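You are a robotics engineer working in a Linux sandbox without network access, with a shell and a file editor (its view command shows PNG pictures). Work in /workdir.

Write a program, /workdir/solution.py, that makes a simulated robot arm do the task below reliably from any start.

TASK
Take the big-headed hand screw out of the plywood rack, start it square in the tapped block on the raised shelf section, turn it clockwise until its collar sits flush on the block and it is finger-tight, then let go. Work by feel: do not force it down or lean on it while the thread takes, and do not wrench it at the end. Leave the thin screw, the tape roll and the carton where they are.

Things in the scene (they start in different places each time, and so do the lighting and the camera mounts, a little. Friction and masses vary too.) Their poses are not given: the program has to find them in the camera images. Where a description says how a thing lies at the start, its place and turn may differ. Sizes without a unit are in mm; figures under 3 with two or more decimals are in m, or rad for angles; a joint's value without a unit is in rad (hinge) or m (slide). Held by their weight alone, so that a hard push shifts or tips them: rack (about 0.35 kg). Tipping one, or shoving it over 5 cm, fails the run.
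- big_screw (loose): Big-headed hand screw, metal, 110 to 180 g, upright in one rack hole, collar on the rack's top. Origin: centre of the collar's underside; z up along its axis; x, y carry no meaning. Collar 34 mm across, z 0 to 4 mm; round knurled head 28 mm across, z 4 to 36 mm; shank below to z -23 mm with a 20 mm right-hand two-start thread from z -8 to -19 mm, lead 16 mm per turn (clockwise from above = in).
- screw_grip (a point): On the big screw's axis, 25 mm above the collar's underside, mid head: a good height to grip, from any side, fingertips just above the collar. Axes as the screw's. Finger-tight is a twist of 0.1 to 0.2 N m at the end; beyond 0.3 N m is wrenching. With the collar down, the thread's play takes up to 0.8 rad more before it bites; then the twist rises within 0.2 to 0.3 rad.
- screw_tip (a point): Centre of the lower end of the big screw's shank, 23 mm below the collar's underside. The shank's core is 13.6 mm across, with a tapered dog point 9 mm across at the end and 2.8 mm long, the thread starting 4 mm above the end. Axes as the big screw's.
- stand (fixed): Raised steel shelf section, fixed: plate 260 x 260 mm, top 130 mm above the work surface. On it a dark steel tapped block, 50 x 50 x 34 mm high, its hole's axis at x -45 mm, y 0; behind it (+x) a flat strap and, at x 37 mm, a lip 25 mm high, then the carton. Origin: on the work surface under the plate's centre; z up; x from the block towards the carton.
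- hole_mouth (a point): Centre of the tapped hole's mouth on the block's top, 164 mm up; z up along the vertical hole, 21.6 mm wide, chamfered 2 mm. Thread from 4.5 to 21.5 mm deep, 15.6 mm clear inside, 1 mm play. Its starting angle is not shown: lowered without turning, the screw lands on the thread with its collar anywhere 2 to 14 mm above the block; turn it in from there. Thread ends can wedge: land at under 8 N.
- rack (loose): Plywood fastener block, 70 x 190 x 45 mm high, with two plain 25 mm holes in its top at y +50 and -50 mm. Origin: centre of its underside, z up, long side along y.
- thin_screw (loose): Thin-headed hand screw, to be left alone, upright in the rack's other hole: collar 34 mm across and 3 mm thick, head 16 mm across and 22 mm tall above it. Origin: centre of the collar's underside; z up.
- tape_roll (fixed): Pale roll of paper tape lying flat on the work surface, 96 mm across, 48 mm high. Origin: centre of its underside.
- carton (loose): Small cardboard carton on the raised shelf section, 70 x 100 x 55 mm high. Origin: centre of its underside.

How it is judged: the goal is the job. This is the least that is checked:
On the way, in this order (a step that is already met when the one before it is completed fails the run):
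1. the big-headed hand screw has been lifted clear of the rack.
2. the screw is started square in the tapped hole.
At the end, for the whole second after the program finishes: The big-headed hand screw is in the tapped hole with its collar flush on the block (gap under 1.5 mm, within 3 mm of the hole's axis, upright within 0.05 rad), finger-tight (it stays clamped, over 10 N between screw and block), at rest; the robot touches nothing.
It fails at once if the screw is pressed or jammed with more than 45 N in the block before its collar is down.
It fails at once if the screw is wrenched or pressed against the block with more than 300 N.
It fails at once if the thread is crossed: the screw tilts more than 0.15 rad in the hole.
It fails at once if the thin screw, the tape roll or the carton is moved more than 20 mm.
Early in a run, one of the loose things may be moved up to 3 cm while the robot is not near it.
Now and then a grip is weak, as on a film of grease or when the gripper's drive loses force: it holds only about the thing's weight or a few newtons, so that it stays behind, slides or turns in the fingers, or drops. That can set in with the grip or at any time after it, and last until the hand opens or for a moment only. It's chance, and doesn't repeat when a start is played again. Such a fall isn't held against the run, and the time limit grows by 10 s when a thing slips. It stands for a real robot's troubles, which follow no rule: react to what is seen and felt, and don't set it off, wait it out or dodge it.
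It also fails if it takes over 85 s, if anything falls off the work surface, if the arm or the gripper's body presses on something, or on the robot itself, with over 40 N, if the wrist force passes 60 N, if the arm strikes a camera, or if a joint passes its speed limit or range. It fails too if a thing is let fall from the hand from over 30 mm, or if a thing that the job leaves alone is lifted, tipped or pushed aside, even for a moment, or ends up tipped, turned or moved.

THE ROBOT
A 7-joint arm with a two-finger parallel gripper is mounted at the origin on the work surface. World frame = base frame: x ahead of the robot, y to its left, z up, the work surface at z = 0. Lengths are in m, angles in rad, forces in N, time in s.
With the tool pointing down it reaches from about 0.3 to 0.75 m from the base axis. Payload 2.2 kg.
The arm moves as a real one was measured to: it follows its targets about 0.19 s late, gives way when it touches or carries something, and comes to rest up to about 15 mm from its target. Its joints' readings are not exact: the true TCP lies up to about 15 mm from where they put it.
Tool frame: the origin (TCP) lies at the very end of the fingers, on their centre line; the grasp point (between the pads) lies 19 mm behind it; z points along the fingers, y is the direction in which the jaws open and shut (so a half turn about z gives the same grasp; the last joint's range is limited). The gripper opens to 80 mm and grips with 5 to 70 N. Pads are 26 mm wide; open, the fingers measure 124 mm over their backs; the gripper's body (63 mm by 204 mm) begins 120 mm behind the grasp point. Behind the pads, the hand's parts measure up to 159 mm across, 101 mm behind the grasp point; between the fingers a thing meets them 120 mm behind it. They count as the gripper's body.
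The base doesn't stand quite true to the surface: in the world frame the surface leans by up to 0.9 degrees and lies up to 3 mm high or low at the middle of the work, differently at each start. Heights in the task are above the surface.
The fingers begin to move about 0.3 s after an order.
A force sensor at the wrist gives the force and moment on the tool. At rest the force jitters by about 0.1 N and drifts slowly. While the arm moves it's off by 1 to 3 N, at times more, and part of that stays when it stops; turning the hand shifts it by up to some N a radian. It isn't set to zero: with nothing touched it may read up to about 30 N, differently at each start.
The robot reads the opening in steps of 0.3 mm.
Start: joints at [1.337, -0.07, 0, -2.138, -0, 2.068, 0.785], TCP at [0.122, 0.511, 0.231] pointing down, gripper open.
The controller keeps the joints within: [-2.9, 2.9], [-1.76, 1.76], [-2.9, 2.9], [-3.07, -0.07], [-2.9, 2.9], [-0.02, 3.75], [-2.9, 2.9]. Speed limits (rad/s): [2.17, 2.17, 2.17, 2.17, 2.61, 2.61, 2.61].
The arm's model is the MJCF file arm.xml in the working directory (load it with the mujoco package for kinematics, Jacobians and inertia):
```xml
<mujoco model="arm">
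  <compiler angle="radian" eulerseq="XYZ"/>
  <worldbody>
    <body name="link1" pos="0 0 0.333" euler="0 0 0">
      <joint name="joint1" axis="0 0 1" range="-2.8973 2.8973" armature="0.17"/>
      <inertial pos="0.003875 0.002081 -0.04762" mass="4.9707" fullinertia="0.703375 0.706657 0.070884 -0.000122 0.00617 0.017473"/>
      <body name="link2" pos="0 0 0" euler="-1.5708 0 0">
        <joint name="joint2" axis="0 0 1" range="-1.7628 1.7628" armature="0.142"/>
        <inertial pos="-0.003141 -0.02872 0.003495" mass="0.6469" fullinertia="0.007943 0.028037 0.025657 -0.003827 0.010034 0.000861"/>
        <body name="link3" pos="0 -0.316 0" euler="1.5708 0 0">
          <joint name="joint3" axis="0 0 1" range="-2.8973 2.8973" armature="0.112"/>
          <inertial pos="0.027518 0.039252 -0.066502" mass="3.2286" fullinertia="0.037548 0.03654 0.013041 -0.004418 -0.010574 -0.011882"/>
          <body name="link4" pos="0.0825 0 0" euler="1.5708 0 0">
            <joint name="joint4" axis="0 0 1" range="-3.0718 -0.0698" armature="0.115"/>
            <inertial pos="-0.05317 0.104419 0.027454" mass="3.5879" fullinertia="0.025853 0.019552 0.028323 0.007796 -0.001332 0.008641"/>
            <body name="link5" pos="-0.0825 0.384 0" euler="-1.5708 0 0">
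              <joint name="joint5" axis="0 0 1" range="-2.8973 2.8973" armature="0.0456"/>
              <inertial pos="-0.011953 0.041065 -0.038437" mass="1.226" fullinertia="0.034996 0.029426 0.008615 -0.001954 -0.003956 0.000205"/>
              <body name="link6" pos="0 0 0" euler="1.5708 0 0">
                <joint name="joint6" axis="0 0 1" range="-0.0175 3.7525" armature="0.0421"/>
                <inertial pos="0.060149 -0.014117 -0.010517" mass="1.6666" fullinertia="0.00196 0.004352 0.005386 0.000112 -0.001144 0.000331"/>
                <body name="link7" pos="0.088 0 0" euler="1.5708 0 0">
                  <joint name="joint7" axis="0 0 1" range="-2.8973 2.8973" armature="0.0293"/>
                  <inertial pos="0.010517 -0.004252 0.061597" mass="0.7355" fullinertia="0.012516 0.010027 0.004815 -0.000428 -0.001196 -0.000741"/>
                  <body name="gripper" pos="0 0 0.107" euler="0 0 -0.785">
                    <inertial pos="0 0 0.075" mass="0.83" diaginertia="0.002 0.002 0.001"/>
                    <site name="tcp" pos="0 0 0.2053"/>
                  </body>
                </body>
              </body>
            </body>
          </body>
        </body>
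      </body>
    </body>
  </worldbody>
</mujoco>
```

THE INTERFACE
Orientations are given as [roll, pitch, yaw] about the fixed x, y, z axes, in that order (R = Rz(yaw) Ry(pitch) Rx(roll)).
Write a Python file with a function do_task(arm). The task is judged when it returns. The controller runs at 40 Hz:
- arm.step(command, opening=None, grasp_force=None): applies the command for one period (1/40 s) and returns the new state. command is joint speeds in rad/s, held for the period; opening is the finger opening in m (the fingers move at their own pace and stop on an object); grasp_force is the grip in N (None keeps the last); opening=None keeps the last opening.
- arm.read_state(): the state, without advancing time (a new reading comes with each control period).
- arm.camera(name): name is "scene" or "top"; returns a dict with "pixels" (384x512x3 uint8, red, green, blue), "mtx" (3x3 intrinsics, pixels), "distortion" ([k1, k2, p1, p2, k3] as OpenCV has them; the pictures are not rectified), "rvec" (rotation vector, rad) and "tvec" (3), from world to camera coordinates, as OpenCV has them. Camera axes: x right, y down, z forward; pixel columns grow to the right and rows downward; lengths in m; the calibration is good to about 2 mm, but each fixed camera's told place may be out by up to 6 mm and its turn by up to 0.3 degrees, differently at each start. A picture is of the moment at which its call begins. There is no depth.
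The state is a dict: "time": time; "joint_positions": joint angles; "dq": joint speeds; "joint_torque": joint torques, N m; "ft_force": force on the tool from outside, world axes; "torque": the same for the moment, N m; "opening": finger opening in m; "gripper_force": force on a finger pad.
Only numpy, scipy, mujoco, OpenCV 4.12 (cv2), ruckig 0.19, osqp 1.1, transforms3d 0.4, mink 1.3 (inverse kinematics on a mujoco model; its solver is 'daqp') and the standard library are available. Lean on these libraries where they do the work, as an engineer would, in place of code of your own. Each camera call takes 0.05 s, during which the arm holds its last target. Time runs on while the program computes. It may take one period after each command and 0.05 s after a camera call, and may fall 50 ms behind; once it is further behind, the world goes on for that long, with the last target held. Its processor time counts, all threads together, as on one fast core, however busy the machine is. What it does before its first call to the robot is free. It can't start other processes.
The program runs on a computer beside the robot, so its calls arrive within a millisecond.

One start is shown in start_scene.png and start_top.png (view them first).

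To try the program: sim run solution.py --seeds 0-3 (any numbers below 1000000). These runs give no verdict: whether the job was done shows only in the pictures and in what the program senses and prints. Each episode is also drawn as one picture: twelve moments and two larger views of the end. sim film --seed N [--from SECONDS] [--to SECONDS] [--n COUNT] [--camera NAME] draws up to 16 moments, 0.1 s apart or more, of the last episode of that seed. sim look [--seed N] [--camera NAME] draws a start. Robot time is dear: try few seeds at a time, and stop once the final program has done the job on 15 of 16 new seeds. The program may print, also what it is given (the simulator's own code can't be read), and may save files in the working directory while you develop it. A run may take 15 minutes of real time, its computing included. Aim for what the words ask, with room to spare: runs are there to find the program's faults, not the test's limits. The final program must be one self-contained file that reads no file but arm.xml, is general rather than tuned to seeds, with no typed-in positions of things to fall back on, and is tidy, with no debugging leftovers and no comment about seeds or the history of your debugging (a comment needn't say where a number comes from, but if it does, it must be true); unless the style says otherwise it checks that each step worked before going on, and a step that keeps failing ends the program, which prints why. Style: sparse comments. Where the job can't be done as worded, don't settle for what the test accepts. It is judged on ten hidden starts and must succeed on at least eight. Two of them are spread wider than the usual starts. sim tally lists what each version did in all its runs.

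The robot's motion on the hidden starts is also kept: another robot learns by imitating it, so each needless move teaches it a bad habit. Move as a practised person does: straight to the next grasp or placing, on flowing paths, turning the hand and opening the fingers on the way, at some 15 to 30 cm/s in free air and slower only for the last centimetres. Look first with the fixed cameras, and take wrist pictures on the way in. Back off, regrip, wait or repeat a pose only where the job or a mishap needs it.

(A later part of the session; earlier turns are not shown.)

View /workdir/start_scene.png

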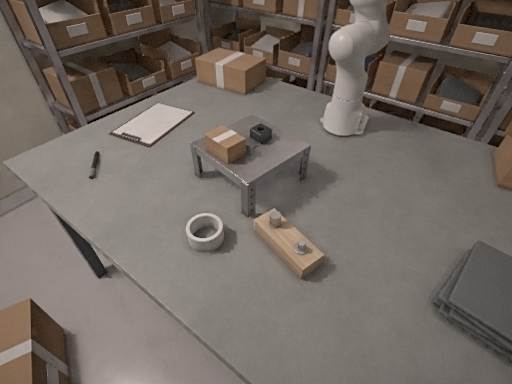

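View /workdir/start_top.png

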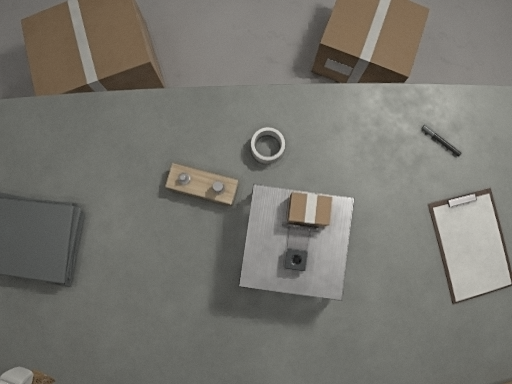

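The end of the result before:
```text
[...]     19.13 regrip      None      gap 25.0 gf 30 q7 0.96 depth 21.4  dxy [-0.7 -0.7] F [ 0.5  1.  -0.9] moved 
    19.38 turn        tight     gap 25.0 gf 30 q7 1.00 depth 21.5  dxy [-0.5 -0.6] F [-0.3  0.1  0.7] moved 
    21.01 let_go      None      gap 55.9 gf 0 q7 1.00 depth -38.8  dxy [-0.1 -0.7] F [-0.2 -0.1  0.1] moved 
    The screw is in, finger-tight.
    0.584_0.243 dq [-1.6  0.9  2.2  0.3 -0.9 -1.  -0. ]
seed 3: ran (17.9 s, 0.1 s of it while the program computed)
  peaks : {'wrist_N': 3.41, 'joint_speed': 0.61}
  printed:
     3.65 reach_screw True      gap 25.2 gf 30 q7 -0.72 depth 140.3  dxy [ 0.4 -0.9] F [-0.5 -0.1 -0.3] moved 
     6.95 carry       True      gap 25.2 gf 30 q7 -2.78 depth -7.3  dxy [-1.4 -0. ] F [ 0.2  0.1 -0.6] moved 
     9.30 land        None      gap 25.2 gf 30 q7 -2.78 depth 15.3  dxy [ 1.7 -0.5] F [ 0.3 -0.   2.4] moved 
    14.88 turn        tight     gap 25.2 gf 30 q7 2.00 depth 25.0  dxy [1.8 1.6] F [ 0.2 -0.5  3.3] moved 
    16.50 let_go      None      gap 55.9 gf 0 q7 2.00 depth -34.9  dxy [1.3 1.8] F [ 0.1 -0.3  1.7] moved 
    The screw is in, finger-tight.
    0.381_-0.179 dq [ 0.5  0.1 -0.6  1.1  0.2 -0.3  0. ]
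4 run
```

```bash
cd /workdir; cat > tl.py <<'E'
import pickle,sys,numpy as np
np.set_printoptions(precision=1,suppress=True,linewidth=220)
L,S=pickle.load(open('log/'+sys.argv[1]+'.pkl','rb')); a,b,n=float(sys.argv[2]),float(sys.argv[3]),int(sys.argv[4])
L=[l for l in L if a<=l['time']<=b]
for i in range(0,len(L)-n+1,n):
    c=L[i:i+n]; l=c[-1]; m=lambda k:np.mean([x[k] for x in c],0)
    print('%.2f %-6s'%(l['time'],l['ph'][:6]),l['pose'][:3]*1e3,'q7 %.2f w %.2f'%(l['pose'][3],l['dq'][6]),m('F'),'tw %.3f t7 %.2f e7 %.1f gap %.1f gf %.1f'%(m('tw'),m('joint_torque')[6],1e3*(l['sent'][6]-l['pose'][3]),l['opening']*1e3,l['gripper_force']))
E
python tl.py 0.584_0.243 7.5 20.2 5; python tl.py 0.475_-0.300 9 15.8 4; python tl.py 0.475_-0.300 2 4.5 3;  ls -t pics | head -4
```

```bash
cd /workdir; cp $(ls -t pics/film_*_2.png | head -1) m.png
```

View /workdir/m.png

```text
7.61 carry  [577.6 240.3 227.7] q7 -2.78 w 0.00 [-0.1  0.1 -0. ] tw 0.001 t7 -0.35 e7 -7.5 gap 25.0 gf 30.0
7.78 carry  [578.2 242.9 216.4] q7 -2.78 w -0.00 [-0.3 -0.  -0. ] tw -0.006 t7 -0.33 e7 -6.9 gap 25.0 gf 30.0
7.91 carry  [577.3 243.  207.8] q7 -2.78 w -0.00 [-1.1 -0.6 -0.3] tw 0.000 t7 -0.38 e7 -8.7 gap 25.0 gf 30.0
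8.03 land   [577.4 242.9 203.4] q7 -2.78 w 0.00 [-0.6 -0.1 -0.5] tw -0.005 t7 -0.36 e7 -9.6 gap 25.0 gf 30.0
8.16 land   [577.9 241.9 202.3] q7 -2.78 w 0.00 [-0.1  0.3  0.1] tw -0.004 t7 -0.37 e7 -8.8 gap 25.0 gf 30.0
8.28 land   [577.7 241.4 201.3] q7 -2.78 w -0.00 [ 0. -0. -0.] tw -0.003 t7 -0.36 e7 -6.5 gap 25.0 gf 30.0
8.41 land   [577.2 242.1 200.1] q7 -2.78 w 0.00 [-0.   0.1 -0.2] tw -0.002 t7 -0.39 e7 -6.4 gap 25.0 gf 30.0
8.53 land   [576.9 243.1 198.6] q7 -2.78 w 0.00 [ 0.3 -0.  -0.2] tw -0.004 t7 -0.40 e7 -7.5 gap 25.0 gf 30.0
8.66 land   [576.9 243.2 197.1] q7 -2.78 w -0.00 [ 0.2  0.  -0.4] tw -0.003 t7 -0.36 e7 -9.5 gap 25.0 gf 30.0
8.78 land   [577.3 242.4 195.5] q7 -2.78 w -0.00 [ 0.3  0.1 -0.5] tw -0.000 t7 -0.34 e7 -9.5 gap 25.0 gf 30.0
8.91 land   [577.7 241.4 193.9] q7 -2.78 w 0.00 [ 0.  -0.1 -0.2] tw -0.004 t7 -0.38 e7 -7.1 gap 25.0 gf 30.0
9.03 land   [577.6 241.7 192.5] q7 -2.78 w -0.00 [-0.1  0.  -0.2] tw -0.004 t7 -0.36 e7 -6.1 gap 25.0 gf 30.0
9.16 land   [577.1 242.8 191. ] q7 -2.78 w -0.00 [ 0.  -0.2 -0.2] tw -0.003 t7 -0.38 e7 -6.3 gap 25.0 gf 30.0
9.28 land   [577.1 242.8 190.1] q7 -2.78 w 0.00 [ 0.4 -0.8 -0. ] tw -0.004 t7 -0.35 e7 -9.8 gap 25.0 gf 30.0
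9.41 land   [577.3 242.2 188.8] q7 -2.78 w 0.00 [ 0.3 -0.4  0.2] tw -0.006 t7 -0.35 e7 -10.6 gap 25.0 gf 30.0
9.53 land   [577.5 241.6 187.9] q7 -2.78 w 0.00 [-0.2  0.4  1. ] tw 0.001 t7 -0.38 e7 -9.2 gap 25.0 gf 30.0
9.66 land   [577.5 241.8 187.9] q7 -2.78 w -0.00 [-0.7  0.4  1.8] tw 0.004 t7 -0.35 e7 -7.9 gap 25.0 gf 30.0
9.78 land   [577.5 241.9 187.9] q7 -2.78 w -0.00 [-0.4 -0.6  1.9] tw -0.002 t7 -0.41 e7 -7.9 gap 25.0 gf 30.0
9.91 turn   [577.5 242.  187.8] q7 -2.78 w -0.00 [-0.4 -0.8  2.3] tw -0.004 t7 -0.43 e7 11.5 gap 25.0 gf 30.0
10.03 turn   [577.5 241.9 187.8] q7 -2.78 w 0.17 [-0.6 -0.9  2.7] tw 0.011 t7 0.06 e7 118.0 gap 25.0 gf 30.0
10.16 turn   [577.5 241.9 187.8] q7 -2.72 w 0.67 [-1.  -0.6  3. ] tw 0.049 t7 0.49 e7 177.5 gap 25.0 gf 30.0
10.28 turn   [577.5 242.  187.9] q7 -2.63 w 0.69 [-1.5 -0.7  3.1] tw 0.035 t7 0.42 e7 176.4 gap 25.0 gf 30.0
10.41 turn   [577.4 241.8 187.9] q7 -2.53 w 0.94 [-1.1 -0.6  3.1] tw 0.039 t7 0.47 e7 175.8 gap 25.0 gf 30.0
10.53 turn   [577.4 241.7 187.8] q7 -2.43 w 0.85 [-1.4 -0.   3.2] tw 0.017 t7 0.34 e7 204.5 gap 25.0 gf 30.0
10.66 turn   [577.3 241.7 187.7] q7 -2.31 w 0.91 [-0.8  0.2  2.5] tw 0.007 t7 0.32 e7 204.2 gap 25.0 gf 30.0
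10.78 turn   [577.1 241.7 187.5] q7 -2.20 w 0.91 [-0.6  0.6  2.8] tw 0.000 t7 0.32 e7 203.8 gap 25.0 gf 30.0
10.91 turn   [576.9 242.2 187.5] q7 -2.09 w 0.91 [-1.1 -0.1  3.5] tw -0.012 t7 0.36 e7 203.2 gap 25.0 gf 30.0
11.03 turn   [576.5 242.6 187.3] q7 -1.97 w 0.90 [-1.2 -0.2  3.2] tw -0.014 t7 0.36 e7 201.8 gap 25.0 gf 30.0
11.16 turn   [576.3 242.5 186.9] q7 -1.86 w 0.90 [-1.3 -0.2  2.9] tw -0.006 t7 0.36 e7 201.8 gap 25.0 gf 30.0
11.28 turn   [576.4 242.5 186.6] q7 -1.75 w 0.90 [-0.8 -0.4  3. ] tw 0.002 t7 0.44 e7 201.5 gap 25.0 gf 30.0
11.41 turn   [576.3 242.5 186.4] q7 -1.63 w 0.90 [-1.3 -0.7  3.1] tw 0.004 t7 0.37 e7 200.9 gap 25.0 gf 30.0
11.53 turn   [576.3 242.4 186.1] q7 -1.52 w 0.91 [-0.6 -0.2  3.1] tw 0.008 t7 0.36 e7 199.5 gap 25.0 gf 30.0
11.66 turn   [576.3 242.3 186. ] q7 -1.41 w 0.90 [-0.1 -0.1  1.6] tw 0.004 t7 0.36 e7 198.5 gap 25.0 gf 30.0
11.78 turn   [576.5 241.7 185.6] q7 -1.30 w 0.90 [-0.   0.3  2.1] tw 0.003 t7 0.38 e7 199.8 gap 25.0 gf 30.0
11.91 turn   [576.7 241.5 185.6] q7 -1.18 w 0.89 [ 0.1 -0.8  4. ] tw 0.006 t7 0.36 e7 201.9 gap 25.0 gf 30.0
12.03 turn   [576.6 241.5 185.4] q7 -1.07 w 0.90 [ 0.4 -0.4  2.9] tw 0.006 t7 0.39 e7 202.8 gap 25.0 gf 30.0
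12.16 turn   [576.6 241.5 185.1] q7 -0.96 w 0.90 [0.8 0.1 1.7] tw 0.007 t7 0.37 e7 202.9 gap 25.0 gf 30.0
12.28 turn   [576.7 241.5 184.8] q7 -0.85 w 0.90 [ 1.4 -0.6  2.3] tw 0.012 t7 0.34 e7 200.6 gap 25.0 gf 30.0
12.41 turn   [577.  241.4 184.4] q7 -0.73 w 0.91 [ 0.9 -0.3  3. ] tw 0.007 t7 0.38 e7 199.0 gap 25.0 gf 30.0
12.53 turn   [577.1 241.  184.2] q7 -0.62 w 0.90 [1.3 0.2 2.5] tw 0.011 t7 0.36 e7 198.8 gap 25.0 gf 30.0
12.66 turn   [577.2 241.  183.9] q7 -0.51 w 0.90 [1.3 0.3 2.1] tw 0.012 t7 0.36 e7 198.6 gap 25.0 gf 30.0
12.78 turn   [577.7 241.2 183.5] q7 -0.40 w 0.90 [0.9 0.7 3.4] tw 0.005 t7 0.38 e7 198.3 gap 25.0 gf 30.0
12.91 turn   [577.7 241.4 183.3] q7 -0.28 w 0.90 [0.7 2.2 3.3] tw 0.010 t7 0.32 e7 201.4 gap 25.0 gf 30.0
13.03 turn   [577.8 242.4 182.8] q7 -0.17 w 0.90 [0.6 0.8 2.5] tw 0.003 t7 0.32 e7 201.4 gap 25.0 gf 30.0
13.16 turn   [578.  242.6 182.7] q7 -0.06 w 0.91 [1.  0.1 2.9] tw -0.001 t7 0.39 e7 198.6 gap 25.0 gf 30.0
13.28 turn   [578.1 242.5 182.4] q7 0.05 w 0.91 [1.  0.6 2.5] tw -0.001 t7 0.41 e7 198.2 gap 25.0 gf 30.0
13.41 turn   [578.3 242.7 182.2] q7 0.17 w 0.89 [0.5 1.4 2.5] tw -0.002 t7 0.38 e7 200.9 gap 25.0 gf 30.0
13.53 turn   [578.2 243.1 181.8] q7 0.28 w 0.90 [0.1 0.6 3.2] tw -0.001 t7 0.35 e7 200.9 gap 25.0 gf 30.0
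13.66 turn   [578.1 243.3 181.5] q7 0.39 w 0.91 [-0.4 -0.1  3.3] tw 0.000 t7 0.36 e7 198.1 gap 25.0 gf 30.0
13.78 turn   [578.  243.2 181.2] q7 0.50 w 0.91 [-0.5 -0.1  3.1] tw -0.004 t7 0.40 e7 197.2 gap 25.0 gf 30.0
13.91 turn   [578.  243.1 180.9] q7 0.62 w 0.90 [-0.4  0.2  3.2] tw -0.004 t7 0.35 e7 196.7 gap 25.0 gf 30.0
14.03 turn   [578.1 243.1 180.6] q7 0.73 w 0.90 [-0.3  0.7  3.6] tw -0.004 t7 0.32 e7 196.9 gap 25.0 gf 30.0
14.16 turn   [578.  243.1 180.4] q7 0.84 w 0.90 [0.2 0.4 3.4] tw -0.007 t7 0.37 e7 196.5 gap 25.0 gf 30.0
14.28 turn   [577.9 242.8 180.1] q7 0.96 w 0.90 [-0.2  0.5  2.7] tw -0.010 t7 0.35 e7 196.8 gap 25.0 gf 30.0
14.41 turn   [577.9 242.2 179.7] q7 1.07 w 0.89 [0.1 0.2 2.4] tw -0.013 t7 0.36 e7 199.5 gap 25.0 gf 30.0
14.53 turn   [577.8 242.2 179.4] q7 1.18 w 0.89 [-0.4 -1.3  3.2] tw -0.005 t7 0.35 e7 199.3 gap 25.0 gf 30.0
14.66 turn   [578.2 241.9 179.1] q7 1.29 w 0.90 [-0.7 -0.6  3. ] tw -0.007 t7 0.32 e7 198.0 gap 25.0 gf 30.0
14.78 turn   [578.8 241.7 179. ] q7 1.40 w 0.90 [-0.5  0.3  3.8] tw -0.016 t7 0.34 e7 200.2 gap 25.0 gf 30.0
14.91 turn   [578.7 242.1 178.6] q7 1.52 w 0.90 [-0.5  0.8  2.9] tw -0.008 t7 0.35 e7 201.4 gap 25.0 gf 30.0
15.03 turn   [578.4 242.7 178.4] q7 1.63 w 0.90 [-0.8 -0.3  2.8] tw -0.015 t7 0.34 e7 200.1 gap 25.0 gf 30.0
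15.16 turn   [578.2 242.7 178.2] q7 1.74 w 0.91 [-0.7  0.2  3.4] tw -0.012 t7 0.37 e7 197.6 gap 25.0 gf 30.0
15.28 turn   [578.  242.6 177.9] q7 1.86 w 0.90 [-0.6  1.3  2.9] tw -0.005 t7 0.34 e7 199.9 gap 25.0 gf 30.0
15.41 turn   [577.7 242.7 177.7] q7 1.97 w 0.89 [-1.2  0.8  4.1] tw -0.002 t7 0.35 e7 200.7 gap 25.0 gf 30.0
15.53 turn   [577.5 243.  177.8] q7 2.08 w 0.90 [-2.1 -0.7  5. ] tw 0.027 t7 0.46 e7 201.6 gap 25.0 gf 30.0
15.66 turn   [577.1 242.8 177.7] q7 2.19 w 0.90 [-1.6 -1.   4.2] tw 0.025 t7 0.42 e7 200.0 gap 25.0 gf 30.0
15.78 turn   [576.8 242.3 177.8] q7 2.30 w 0.90 [-0.2 -0.4  4.3] tw 0.021 t7 0.39 e7 198.5 gap 25.0 gf 30.0
15.91 turn   [577.  241.9 177.8] q7 2.42 w 0.90 [-0.1  0.4  3.6] tw 0.007 t7 0.36 e7 200.2 gap 25.0 gf 30.0
16.03 turn   [576.9 242.  177.8] q7 2.53 w 0.89 [0.3 0.2 2.7] tw 0.003 t7 0.37 e7 201.9 gap 25.0 gf 30.0
16.16 turn   [576.7 242.1 177.6] q7 2.64 w 0.88 [-0.7 -0.9  3.3] tw 0.069 t7 0.39 e7 114.3 gap 25.0 gf 30.0
16.28 turn   [576.8 241.7 177.6] q7 2.70 w 0.17 [-0.9 -2.1  4.2] tw 0.090 t7 0.37 e7 70.8 gap 25.0 gf 30.0
16.41 turn   [576.8 241.3 177.5] q7 2.73 w 0.18 [-0.3 -0.9  3.7] tw 0.094 t7 0.52 e7 61.8 gap 25.0 gf 30.0
16.53 turn   [576.8 241.3 177.5] q7 2.75 w 0.16 [-0.3 -0.5  3. ] tw 0.105 t7 0.52 e7 47.5 gap 25.0 gf 30.0
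16.66 regrip [576.9 241.2 177.6] q7 2.76 w -0.00 [-0.1 -0.7  2.6] tw 0.107 t7 0.38 e7 -21.3 gap 25.0 gf 30.0
16.78 regrip [576.9 241.2 177.5] q7 2.76 w -0.06 [-0.3 -0.5  2.3] tw 0.088 t7 -0.28 e7 -19.2 gap 25.0 gf 30.0
16.91 regrip [576.9 241.2 177.4] q7 2.76 w -0.00 [-0.2 -0.4  2. ] tw -0.002 t7 -0.37 e7 -14.6 gap 29.1 gf 0.0
17.03 regrip [576.8 241.1 176.9] q7 2.76 w -0.00 [-0.1 -0.1  1.3] tw -0.030 t7 -0.41 e7 -28.0 gap 40.6 gf 0.0
17.16 regrip [576.7 241.  176.4] q7 2.75 w -0.18 [-0.   0.2  0.8] tw -0.037 t7 -0.48 e7 -97.9 gap 43.7 gf 0.0
17.28 regrip [576.7 241.1 176.5] q7 2.70 w -0.64 [-0.3  0.2  0.7] tw -0.047 t7 -0.52 e7 -194.6 gap 43.9 gf 0.0
17.41 regrip [576.6 241.1 176.4] q7 2.59 w -1.12 [0.  0.6 0.8] tw -0.042 t7 -0.48 e7 -269.8 gap 43.9 gf 0.0
17.53 regrip [576.6 241.1 176.4] q7 2.43 w -1.37 [ 0.   0.1 -0. ] tw -0.022 t7 -0.44 e7 -288.3 gap 43.9 gf 0.0
17.66 regrip [576.6 241.  176.5] q7 2.26 w -1.38 [ 0.5 -0.2  0.9] tw -0.014 t7 -0.35 e7 -289.4 gap 43.9 gf 0.0
17.78 regrip [576.7 241.1 176.5] q7 2.08 w -1.39 [-0.4 -0.9 -0.3] tw -0.009 t7 -0.32 e7 -291.0 gap 43.9 gf 0.0
17.91 regrip [576.7 241.2 176.8] q7 1.91 w -1.40 [-0.1  0.1  0.2] tw -0.008 t7 -0.31 e7 -291.6 gap 43.9 gf 0.0
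18.03 regrip [576.8 241.2 177.2] q7 1.74 w -1.40 [-0.4 -0.4  0.6] tw -0.005 t7 -0.35 e7 -291.8 gap 43.9 gf 0.0
18.16 regrip [576.9 241.2 177.4] q7 1.56 w -1.39 [ 0.2 -0.1  0.5] tw -0.009 t7 -0.31 e7 -292.1 gap 43.9 gf 0.0
18.28 regrip [576.9 241.1 177.4] q7 1.39 w -1.40 [ 1.  -0.3  0. ] tw -0.008 t7 -0.32 e7 -288.6 gap 43.9 gf 0.0
18.41 regrip [576.9 241.2 177.5] q7 1.21 w -1.31 [ 0.7 -0.1  0.2] tw 0.003 t7 -0.32 e7 -238.2 gap 43.9 gf 0.0
18.53 regrip [576.9 241.2 177.5] q7 1.07 w -0.91 [ 0.4  0.7 -0.2] tw 0.022 t7 -0.25 e7 -143.1 gap 43.9 gf 0.0
18.66 regrip [576.9 241.2 177.4] q7 0.99 w -0.41 [-0.1  0.5 -0.5] tw 0.024 t7 -0.24 e7 -56.0 gap 43.9 gf 0.0
18.78 regrip [576.9 241.2 177.4] q7 0.96 w -0.07 [-0.1  0.2  0. ] tw 0.013 t7 -0.34 e7 -22.1 gap 43.9 gf 0.0
18.91 regrip [576.9 241.2 177.4] q7 0.96 w -0.02 [-0.2  0.1 -0. ] tw 0.001 t7 -0.36 e7 -21.2 gap 37.7 gf 0.0
19.03 regrip [576.8 241.4 177.5] q7 0.96 w -0.01 [-0.4  0.4 -0.1] tw 0.009 t7 -0.41 e7 -19.6 gap 25.7 gf 9.9
19.16 turn   [576.7 241.6 177.5] q7 0.96 w -0.00 [ 0.3  0.8 -0.7] tw 0.004 t7 -0.42 e7 3.5 gap 25.0 gf 30.0
19.28 turn   [576.7 241.6 177.4] q7 0.96 w 0.17 [ 0.4  1.1 -0.8] tw 0.011 t7 0.09 e7 113.8 gap 25.0 gf 30.0
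19.41 let_go [576.9 241.7 177.4] q7 1.01 w 0.40 [-0.2  0.3  0.6] tw 0.156 t7 0.58 e7 33.3 gap 25.0 gf 30.0
19.53 let_go [576.9 241.7 177.4] q7 1.02 w -0.02 [-0.4 -0.4  1.4] tw 0.237 t7 0.26 e7 -25.7 gap 25.0 gf 30.0
19.66 let_go [576.9 241.7 177.4] q7 1.01 w -0.06 [-0.2 -0.8  1.7] tw 0.132 t7 -0.26 e7 -21.9 gap 25.0 gf 30.0
19.78 let_go [576.9 241.7 177.3] q7 1.01 w -0.03 [-0.3 -0.7  1.3] tw 0.008 t7 -0.39 e7 -20.1 gap 31.2 gf 0.0
19.91 let_go [576.8 241.7 176.9] q7 1.01 w -0.02 [-0.5 -0.2  0.1] tw 0.001 t7 -0.38 e7 -18.4 gap 43.2 gf 0.0
20.03 let_go [577.5 242.  177.9] q7 1.00 w -0.01 [-0.5 -0.2 -0.4] tw -0.002 t7 -0.37 e7 -18.4 gap 54.1 gf 0.0
20.16 let_go [578.8 242.6 186.2] q7 1.00 w -0.01 [-0.4 -0.1 -0.8] tw -0.002 t7 -0.37 e7 -18.5 gap 55.9 gf 0.0
9.08 land   [ 478.1 -309.6  185.5] q7 -2.78 w 0.00 [ 0.5 -1.   0.6] tw -0.004 t7 -0.26 e7 -19.1 gap 25.2 gf 30.0
9.18 land   [ 478.2 -309.7  184.4] q7 -2.78 w -0.00 [ 0.8 -1.   0.8] tw 0.002 t7 -0.25 e7 -21.3 gap 25.2 gf 30.0
9.28 land   [ 478.4 -309.6  183.3] q7 -2.78 w -0.00 [ 1.1 -0.7  1.3] tw 0.002 t7 -0.26 e7 -21.3 gap 25.2 gf 30.0
9.38 land   [ 478.4 -309.7  183.3] q7 -2.78 w -0.00 [ 0.6 -0.3  2.3] tw 0.004 t7 -0.23 e7 -21.2 gap 25.2 gf 30.0
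9.48 land   [ 478.4 -309.7  183.3] q7 -2.78 w 0.00 [ 0.3 -0.1  2.4] tw 0.002 t7 -0.26 e7 -20.1 gap 25.2 gf 30.0
9.58 turn   [ 478.5 -309.7  183.4] q7 -2.78 w 0.00 [ 0.3 -0.2  2.5] tw 0.002 t7 -0.25 e7 21.8 gap 25.2 gf 30.0
9.68 turn   [ 478.5 -309.7  183.4] q7 -2.78 w 0.19 [ 0.3 -0.2  2.5] tw 0.018 t7 0.21 e7 108.9 gap 25.2 gf 30.0
9.78 turn   [ 478.4 -309.7  183.3] q7 -2.73 w 0.60 [ 0.4 -0.7  2.5] tw 0.032 t7 0.56 e7 171.8 gap 25.2 gf 30.0
9.88 turn   [ 478.5 -309.7  183.1] q7 -2.66 w 0.90 [ 0.6 -1.5  2.5] tw 0.034 t7 0.55 e7 193.1 gap 25.2 gf 30.0
9.98 turn   [ 478.5 -310.   182.8] q7 -2.57 w 0.93 [ 0.3 -1.   2. ] tw 0.008 t7 0.35 e7 196.5 gap 25.2 gf 30.0
10.08 turn   [ 478.4 -310.1  182.6] q7 -2.47 w 0.93 [ 0.3 -0.3  2.6] tw 0.002 t7 0.37 e7 193.5 gap 25.2 gf 30.0
10.18 turn   [ 478.4 -310.2  182.3] q7 -2.38 w 0.91 [ 0.2 -0.5  3.3] tw 0.006 t7 0.34 e7 193.3 gap 25.2 gf 30.0
10.28 turn   [ 478.3 -310.1  182.2] q7 -2.29 w 0.90 [ 0.3 -1.2  3.7] tw -0.000 t7 0.35 e7 193.0 gap 25.2 gf 30.0
10.38 turn   [ 478.4 -310.2  182. ] q7 -2.20 w 0.91 [ 1.  -2.   2.6] tw -0.004 t7 0.34 e7 190.7 gap 25.2 gf 30.0
10.48 turn   [ 478.6 -310.5  181.6] q7 -2.11 w 0.91 [ 0.4 -1.3  2.6] tw 0.000 t7 0.36 e7 189.9 gap 25.2 gf 30.0
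10.58 turn   [ 478.5 -310.6  181.4] q7 -2.02 w 0.90 [ 0.2 -0.9  2.6] tw 0.002 t7 0.38 e7 189.4 gap 25.2 gf 30.0
10.68 turn   [ 478.4 -310.6  181.2] q7 -1.93 w 0.90 [-0.1 -0.6  2.4] tw 0.001 t7 0.37 e7 189.7 gap 25.2 gf 30.0
10.78 turn   [ 478.4 -310.6  180.9] q7 -1.84 w 0.90 [-0.7 -0.5  2.8] tw 0.002 t7 0.38 e7 189.3 gap 25.2 gf 30.0
10.88 turn   [ 478.4 -310.8  180.7] q7 -1.75 w 0.90 [-1.1  0.4  2.7] tw 0.002 t7 0.33 e7 189.3 gap 25.2 gf 30.0
10.98 turn   [ 478.6 -310.8  180.5] q7 -1.66 w 0.90 [-0.4  0.2  3.2] tw 0.006 t7 0.38 e7 189.6 gap 25.2 gf 30.0
11.08 turn   [ 478.7 -310.9  180.3] q7 -1.57 w 0.90 [-0.9 -0.3  3. ] tw 0.003 t7 0.44 e7 189.3 gap 25.2 gf 30.0
11.18 turn   [ 478.8 -311.   180.1] q7 -1.48 w 0.90 [-0.7 -0.1  2.5] tw 0.007 t7 0.34 e7 189.3 gap 25.2 gf 30.0
11.28 turn   [ 478.7 -310.9  179.8] q7 -1.39 w 0.90 [-0.1  0.4  2.5] tw 0.011 t7 0.36 e7 189.2 gap 25.2 gf 30.0
11.38 turn   [ 478.6 -310.8  179.6] q7 -1.30 w 0.90 [-0.   1.   2.9] tw 0.010 t7 0.34 e7 191.6 gap 25.2 gf 30.0
11.48 turn   [ 478.6 -310.8  179.4] q7 -1.21 w 0.89 [-0.1  0.1  2.3] tw 0.011 t7 0.35 e7 192.9 gap 25.2 gf 30.0
11.58 turn   [ 478.6 -310.7  179.1] q7 -1.12 w 0.90 [-0.3 -0.6  2.6] tw 0.015 t7 0.35 e7 193.6 gap 25.2 gf 30.0
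11.68 turn   [ 478.6 -310.7  178.9] q7 -1.03 w 0.90 [-1.2 -0.7  2.9] tw 0.013 t7 0.31 e7 191.4 gap 25.2 gf 30.0
11.78 turn   [ 478.6 -310.7  178.7] q7 -0.94 w 0.91 [-0.7 -1.   2.9] tw 0.012 t7 0.39 e7 190.3 gap 25.2 gf 30.0
11.88 turn   [ 478.5 -310.9  178.5] q7 -0.85 w 0.90 [-0.6 -0.1  3.3] tw 0.005 t7 0.37 e7 189.6 gap 25.2 gf 30.0
11.98 turn   [ 478.5 -310.9  178.3] q7 -0.76 w 0.90 [-0.4 -0.2  3.7] tw 0.002 t7 0.32 e7 189.6 gap 25.2 gf 30.0
12.08 turn   [ 478.4 -310.9  178.2] q7 -0.67 w 0.90 [ 0.5 -0.9  1.9] tw -0.003 t7 0.39 e7 189.4 gap 25.2 gf 30.0
12.18 turn   [ 478.3 -310.8  177.7] q7 -0.58 w 0.90 [-0.  -0.2  1.8] tw -0.006 t7 0.39 e7 189.7 gap 25.2 gf 30.0
12.28 turn   [ 478.3 -310.9  177.6] q7 -0.49 w 0.90 [-0.7  0.5  3.5] tw -0.001 t7 0.38 e7 190.5 gap 25.2 gf 30.0
12.38 turn   [ 478.3 -310.9  177.3] q7 -0.40 w 0.90 [-0.4 -0.1  3. ] tw -0.003 t7 0.35 e7 191.1 gap 25.2 gf 30.0
12.48 turn   [ 478.3 -310.8  177.1] q7 -0.31 w 0.90 [-0.8 -0.3  3.3] tw -0.001 t7 0.40 e7 191.1 gap 25.2 gf 30.0
12.58 turn   [ 478.3 -310.8  176.9] q7 -0.22 w 0.90 [-1.1 -0.1  3.8] tw -0.000 t7 0.36 e7 190.2 gap 25.2 gf 30.0
12.68 turn   [ 478.2 -310.8  176.7] q7 -0.13 w 0.90 [-0.8 -0.1  3.3] tw -0.002 t7 0.36 e7 189.8 gap 25.2 gf 30.0
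12.78 turn   [ 478.2 -310.8  176.5] q7 -0.04 w 0.90 [-1.2 -0.5  3.6] tw -0.006 t7 0.39 e7 189.7 gap 25.2 gf 30.0
12.88 turn   [ 478.2 -310.8  176.2] q7 0.05 w 0.90 [-0.8 -0.2  2.7] tw -0.009 t7 0.34 e7 189.4 gap 25.2 gf 30.0
12.98 turn   [ 478.  -310.8  176. ] q7 0.14 w 0.90 [-0.   0.1  2.8] tw -0.009 t7 0.38 e7 189.4 gap 25.2 gf 30.0
13.08 turn   [ 477.9 -310.7  175.7] q7 0.23 w 0.90 [-0.5  0.1  3.2] tw -0.010 t7 0.33 e7 189.6 gap 25.2 gf 30.0
13.18 turn   [ 477.9 -310.7  175.5] q7 0.32 w 0.90 [-0.5  1.2  3.4] tw -0.010 t7 0.39 e7 191.9 gap 25.2 gf 30.0
13.28 turn   [ 477.9 -310.6  175.2] q7 0.41 w 0.89 [0.3 1.  2.9] tw -0.011 t7 0.37 e7 193.4 gap 25.2 gf 30.0
13.38 turn   [ 478.  -310.3  175. ] q7 0.50 w 0.90 [0.1 0.7 2.2] tw -0.006 t7 0.37 e7 194.0 gap 25.2 gf 30.0
13.48 turn   [ 477.8 -310.1  174.7] q7 0.59 w 0.90 [-1.  -0.3  2.4] tw -0.003 t7 0.39 e7 193.1 gap 25.2 gf 30.0
13.58 turn   [ 477.8 -310.   174.4] q7 0.68 w 0.91 [-1.2 -0.1  3.1] tw -0.006 t7 0.40 e7 190.7 gap 25.2 gf 30.0
13.68 turn   [ 477.9 -310.1  174.3] q7 0.77 w 0.91 [-0.6 -0.2  2.9] tw -0.004 t7 0.39 e7 189.9 gap 25.2 gf 30.0
13.78 turn   [ 478.2 -310.5  174.2] q7 0.86 w 0.90 [-0.3 -0.2  2.7] tw 0.007 t7 0.41 e7 189.8 gap 25.2 gf 30.0
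13.88 turn   [ 478.2 -310.8  174.2] q7 0.95 w 0.89 [ 0.2 -0.8  2.5] tw 0.012 t7 0.34 e7 190.8 gap 25.2 gf 30.0
13.98 turn   [ 478.1 -310.9  174.2] q7 1.04 w 0.89 [-0.  -0.6  3.3] tw 0.014 t7 0.39 e7 191.9 gap 25.2 gf 30.0
14.08 turn   [ 478.1 -310.9  174.2] q7 1.13 w 0.90 [-0.1 -0.9  3.8] tw 0.018 t7 0.47 e7 193.0 gap 25.2 gf 30.0
14.18 turn   [ 478.1 -310.9  174.2] q7 1.22 w 0.90 [ 0.2 -0.9  4.4] tw 0.024 t7 0.40 e7 192.5 gap 25.2 gf 30.0
14.28 turn   [ 478.1 -310.9  174.2] q7 1.31 w 0.90 [-0.3 -0.9  4.9] tw 0.013 t7 0.43 e7 191.7 gap 25.2 gf 30.0
14.38 turn   [ 478.2 -310.9  174.2] q7 1.40 w 0.90 [-0.6 -0.5  4. ] tw 0.023 t7 0.41 e7 191.4 gap 25.2 gf 30.0
14.48 turn   [ 478.1 -310.8  174.1] q7 1.49 w 0.89 [-0.3  0.8  3.4] tw 0.066 t7 0.43 e7 130.2 gap 25.2 gf 30.0
14.58 turn   [ 478.  -310.4  174.1] q7 1.55 w 0.31 [-0.3  1.4  3. ] tw 0.061 t7 0.31 e7 95.9 gap 25.2 gf 30.0
14.68 turn   [ 478.  -310.3  174.1] q7 1.59 w 0.49 [-0.3  0.7  3.8] tw 0.118 t7 0.59 e7 62.0 gap 25.2 gf 30.0
14.78 turn   [ 478.  -310.2  174.1] q7 1.61 w 0.12 [-0.9  0.2  4.4] tw 0.094 t7 0.39 e7 63.6 gap 25.2 gf 30.0
14.88 turn   [ 477.9 -310.1  174.1] q7 1.63 w 0.21 [-0.5  0.1  3.9] tw 0.118 t7 0.57 e7 58.1 gap 25.2 gf 30.0
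14.98 turn   [ 477.9 -310.   174.1] q7 1.65 w 0.18 [-0.3  0.2  3.3] tw 0.130 t7 0.60 e7 50.8 gap 25.2 gf 30.0
15.08 let_go [ 477.9 -310.   174.1] q7 1.67 w 0.11 [-0.   0.1  3.1] tw 0.167 t7 0.53 e7 -4.6 gap 25.2 gf 30.0
15.18 let_go [ 477.9 -310.   174.1] q7 1.67 w -0.02 [-0.1  0.1  2.8] tw 0.151 t7 -0.00 e7 -27.6 gap 25.2 gf 30.0
15.28 let_go [ 477.9 -310.   174.1] q7 1.66 w -0.05 [-0.4  0.2  2.6] tw 0.100 t7 -0.27 e7 -20.6 gap 25.2 gf 30.0
15.38 let_go [ 478.  -309.9  174.1] q7 1.66 w 0.00 [-0.1  0.5  2.1] tw -0.001 t7 -0.36 e7 -17.4 gap 29.4 gf 0.0
15.48 let_go [ 478.  -309.9  174.1] q7 1.66 w 0.00 [-0.  -0.   1.9] tw -0.020 t7 -0.36 e7 -19.4 gap 38.5 gf 0.0
15.58 let_go [ 478.  -309.8  174.1] q7 1.66 w -0.00 [-0.1 -0.1  1.8] tw -0.023 t7 -0.36 e7 -21.3 gap 48.4 gf 0.0
15.68 let_go [ 478.6 -310.3  175.7] q7 1.66 w -0.00 [-0.4  0.1  1.1] tw -0.027 t7 -0.41 e7 -23.1 gap 54.9 gf 0.0
15.78 let_go [ 479.4 -310.7  183. ] q7 1.66 w -0.01 [-0.4  0.4 -0. ] tw -0.023 t7 -0.40 e7 -23.9 gap 55.9 gf 0.0
2.11 reach_ [468.6 212.3 148.5] q7 -0.61 w 0.00 [ 0.7 -0.9 -0.3] tw -0.008 t7 -0.45 e7 2.2 gap 55.9 gf 0.0
2.18 reach_ [475.3 206.8 136.1] q7 -0.61 w 0.00 [ 0.6 -0.1 -0.8] tw -0.005 t7 -0.32 e7 -2.2 gap 55.9 gf 0.0
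2.26 reach_ [480.2 202.8 124.4] q7 -0.61 w -0.00 [ 1.5  0.2 -0.7] tw -0.007 t7 -0.23 e7 -5.9 gap 55.9 gf 0.0
2.33 reach_ [483.6 199.4 111.2] q7 -0.61 w 0.00 [ 1.6 -0.1  0.7] tw 0.001 t7 -0.32 e7 -6.7 gap 55.9 gf 0.0
2.46 reach_ [484.7 194.2  87. ] q7 -0.61 w -0.00 [ 0.3 -1.3  0.4] tw -0.002 t7 -0.42 e7 -9.1 gap 55.9 gf 0.0
2.53 reach_ [483.9 193.1  74.5] q7 -0.61 w -0.00 [-0.2 -0.7 -0.6] tw 0.002 t7 -0.40 e7 -7.0 gap 55.9 gf 0.0
2.61 reach_ [483.7 193.3  65.1] q7 -0.61 w -0.00 [-0.5  0.1 -1.1] tw 0.006 t7 -0.39 e7 -7.0 gap 55.9 gf 0.0
2.68 reach_ [483.9 194.4  59.5] q7 -0.61 w -0.00 [-0.4 -0.3 -0.5] tw 0.005 t7 -0.37 e7 -7.1 gap 55.9 gf 0.0
2.76 reach_ [483.9 195.7  56.9] q7 -0.61 w -0.00 [-0.5 -0.7 -0.4] tw 0.004 t7 -0.28 e7 -7.4 gap 55.9 gf 0.0
2.83 reach_ [483.7 196.4  56.2] q7 -0.61 w 0.00 [-0.6 -0.3 -0.1] tw 0.004 t7 -0.22 e7 -9.9 gap 55.9 gf 0.0
2.91 reach_ [483.3 196.2  55.9] q7 -0.61 w 0.00 [-0.6 -0.2 -0.2] tw 0.003 t7 -0.25 e7 -10.7 gap 55.9 gf 0.0
2.98 reach_ [482.9 195.6  55.4] q7 -0.61 w 0.00 [-0.9 -0.3 -0.1] tw 0.010 t7 -0.24 e7 -10.9 gap 55.9 gf 0.0
3.06 reach_ [482.8 194.6  54.8] q7 -0.61 w 0.00 [-0.8 -0.3 -0.2] tw 0.004 t7 -0.32 e7 -10.9 gap 52.0 gf 0.0
3.13 reach_ [483.  193.8  54.6] q7 -0.61 w 0.00 [-0.6 -0.5 -0.3] tw 0.007 t7 -0.34 e7 -9.9 gap 45.2 gf 0.0
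3.21 reach_ [483.1 193.7  54.6] q7 -0.61 w -0.00 [-0.5 -0.5 -0.3] tw 0.000 t7 -0.34 e7 -7.8 gap 37.7 gf 0.0
3.28 reach_ [483.2 193.7  54.7] q7 -0.61 w -0.00 [-0.3 -0.3 -0.3] tw 0.005 t7 -0.32 e7 -7.8 gap 30.4 gf 0.0
3.36 reach_ [483.  194.1  54.6] q7 -0.61 w -0.00 [-0.5 -0.6 -0.2] tw 0.015 t7 -0.31 e7 -7.9 gap 25.2 gf 30.0
3.43 carry  [483.  194.1  54.6] q7 -0.61 w -0.00 [-0.4 -1.2  0.3] tw 0.016 t7 -0.29 e7 -8.0 gap 25.2 gf 30.0
3.56 carry  [483.  194.1  54.6] q7 -0.61 w 0.00 [-0.4 -1.3  0.4] tw 0.012 t7 -0.37 e7 -8.1 gap 25.2 gf 30.0
3.63 carry  [483.2 194.3  55.2] q7 -0.61 w -0.00 [-0.4 -0.9 -1.2] tw 0.007 t7 -0.31 e7 -8.2 gap 25.2 gf 30.0
3.71 carry  [483.8 195.2  58.1] q7 -0.61 w -0.00 [-0.5 -0.4 -2.7] tw 0.006 t7 -0.27 e7 -8.4 gap 25.2 gf 30.0
3.83 carry  [483.9 195.9  71.9] q7 -0.61 w -0.00 [-0.3 -0.  -3. ] tw 0.001 t7 -0.28 e7 -10.2 gap 25.2 gf 30.0
3.91 carry  [483.9 196.   85.7] q7 -0.61 w 0.00 [-0.7  0.1 -2.8] tw 0.001 t7 -0.27 e7 -17.7 gap 25.2 gf 30.0
3.98 carry  [483.5 195.8 102.8] q7 -0.61 w -0.00 [-1.5  0.2 -3.5] tw -0.000 t7 -0.30 e7 -44.6 gap 25.2 gf 30.0
4.11 carry  [482.5 194.8 135.5] q7 -0.63 w -0.44 [-0.7  0.7 -2.2] tw -0.028 t7 -0.54 e7 -133.0 gap 25.2 gf 30.0
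4.18 carry  [481.9 194.1 154.8] q7 -0.66 w -0.56 [0.1 0.4 0.1] tw -0.015 t7 -0.44 e7 -201.8 gap 25.2 gf 30.0
4.26 carry  [481.4 193.2 173. ] q7 -0.72 w -0.94 [ 0.4 -0.5  0.1] tw -0.029 t7 -0.53 e7 -258.6 gap 25.2 gf 30.0
4.33 carry  [481.2 191.  190.5] q7 -0.80 w -1.22 [ 0.7 -0.3  0.2] tw -0.019 t7 -0.51 e7 -301.4 gap 25.2 gf 30.0
4.46 carry  [481.4 181.5 215.5] q7 -0.96 w -1.07 [-0.1  0.5  1.6] tw 0.021 t7 -0.13 e7 -286.9 gap 25.2 gf 30.0
film_41_3.png
film_41_2.png
film_41_1.png
film_41_0.png
```

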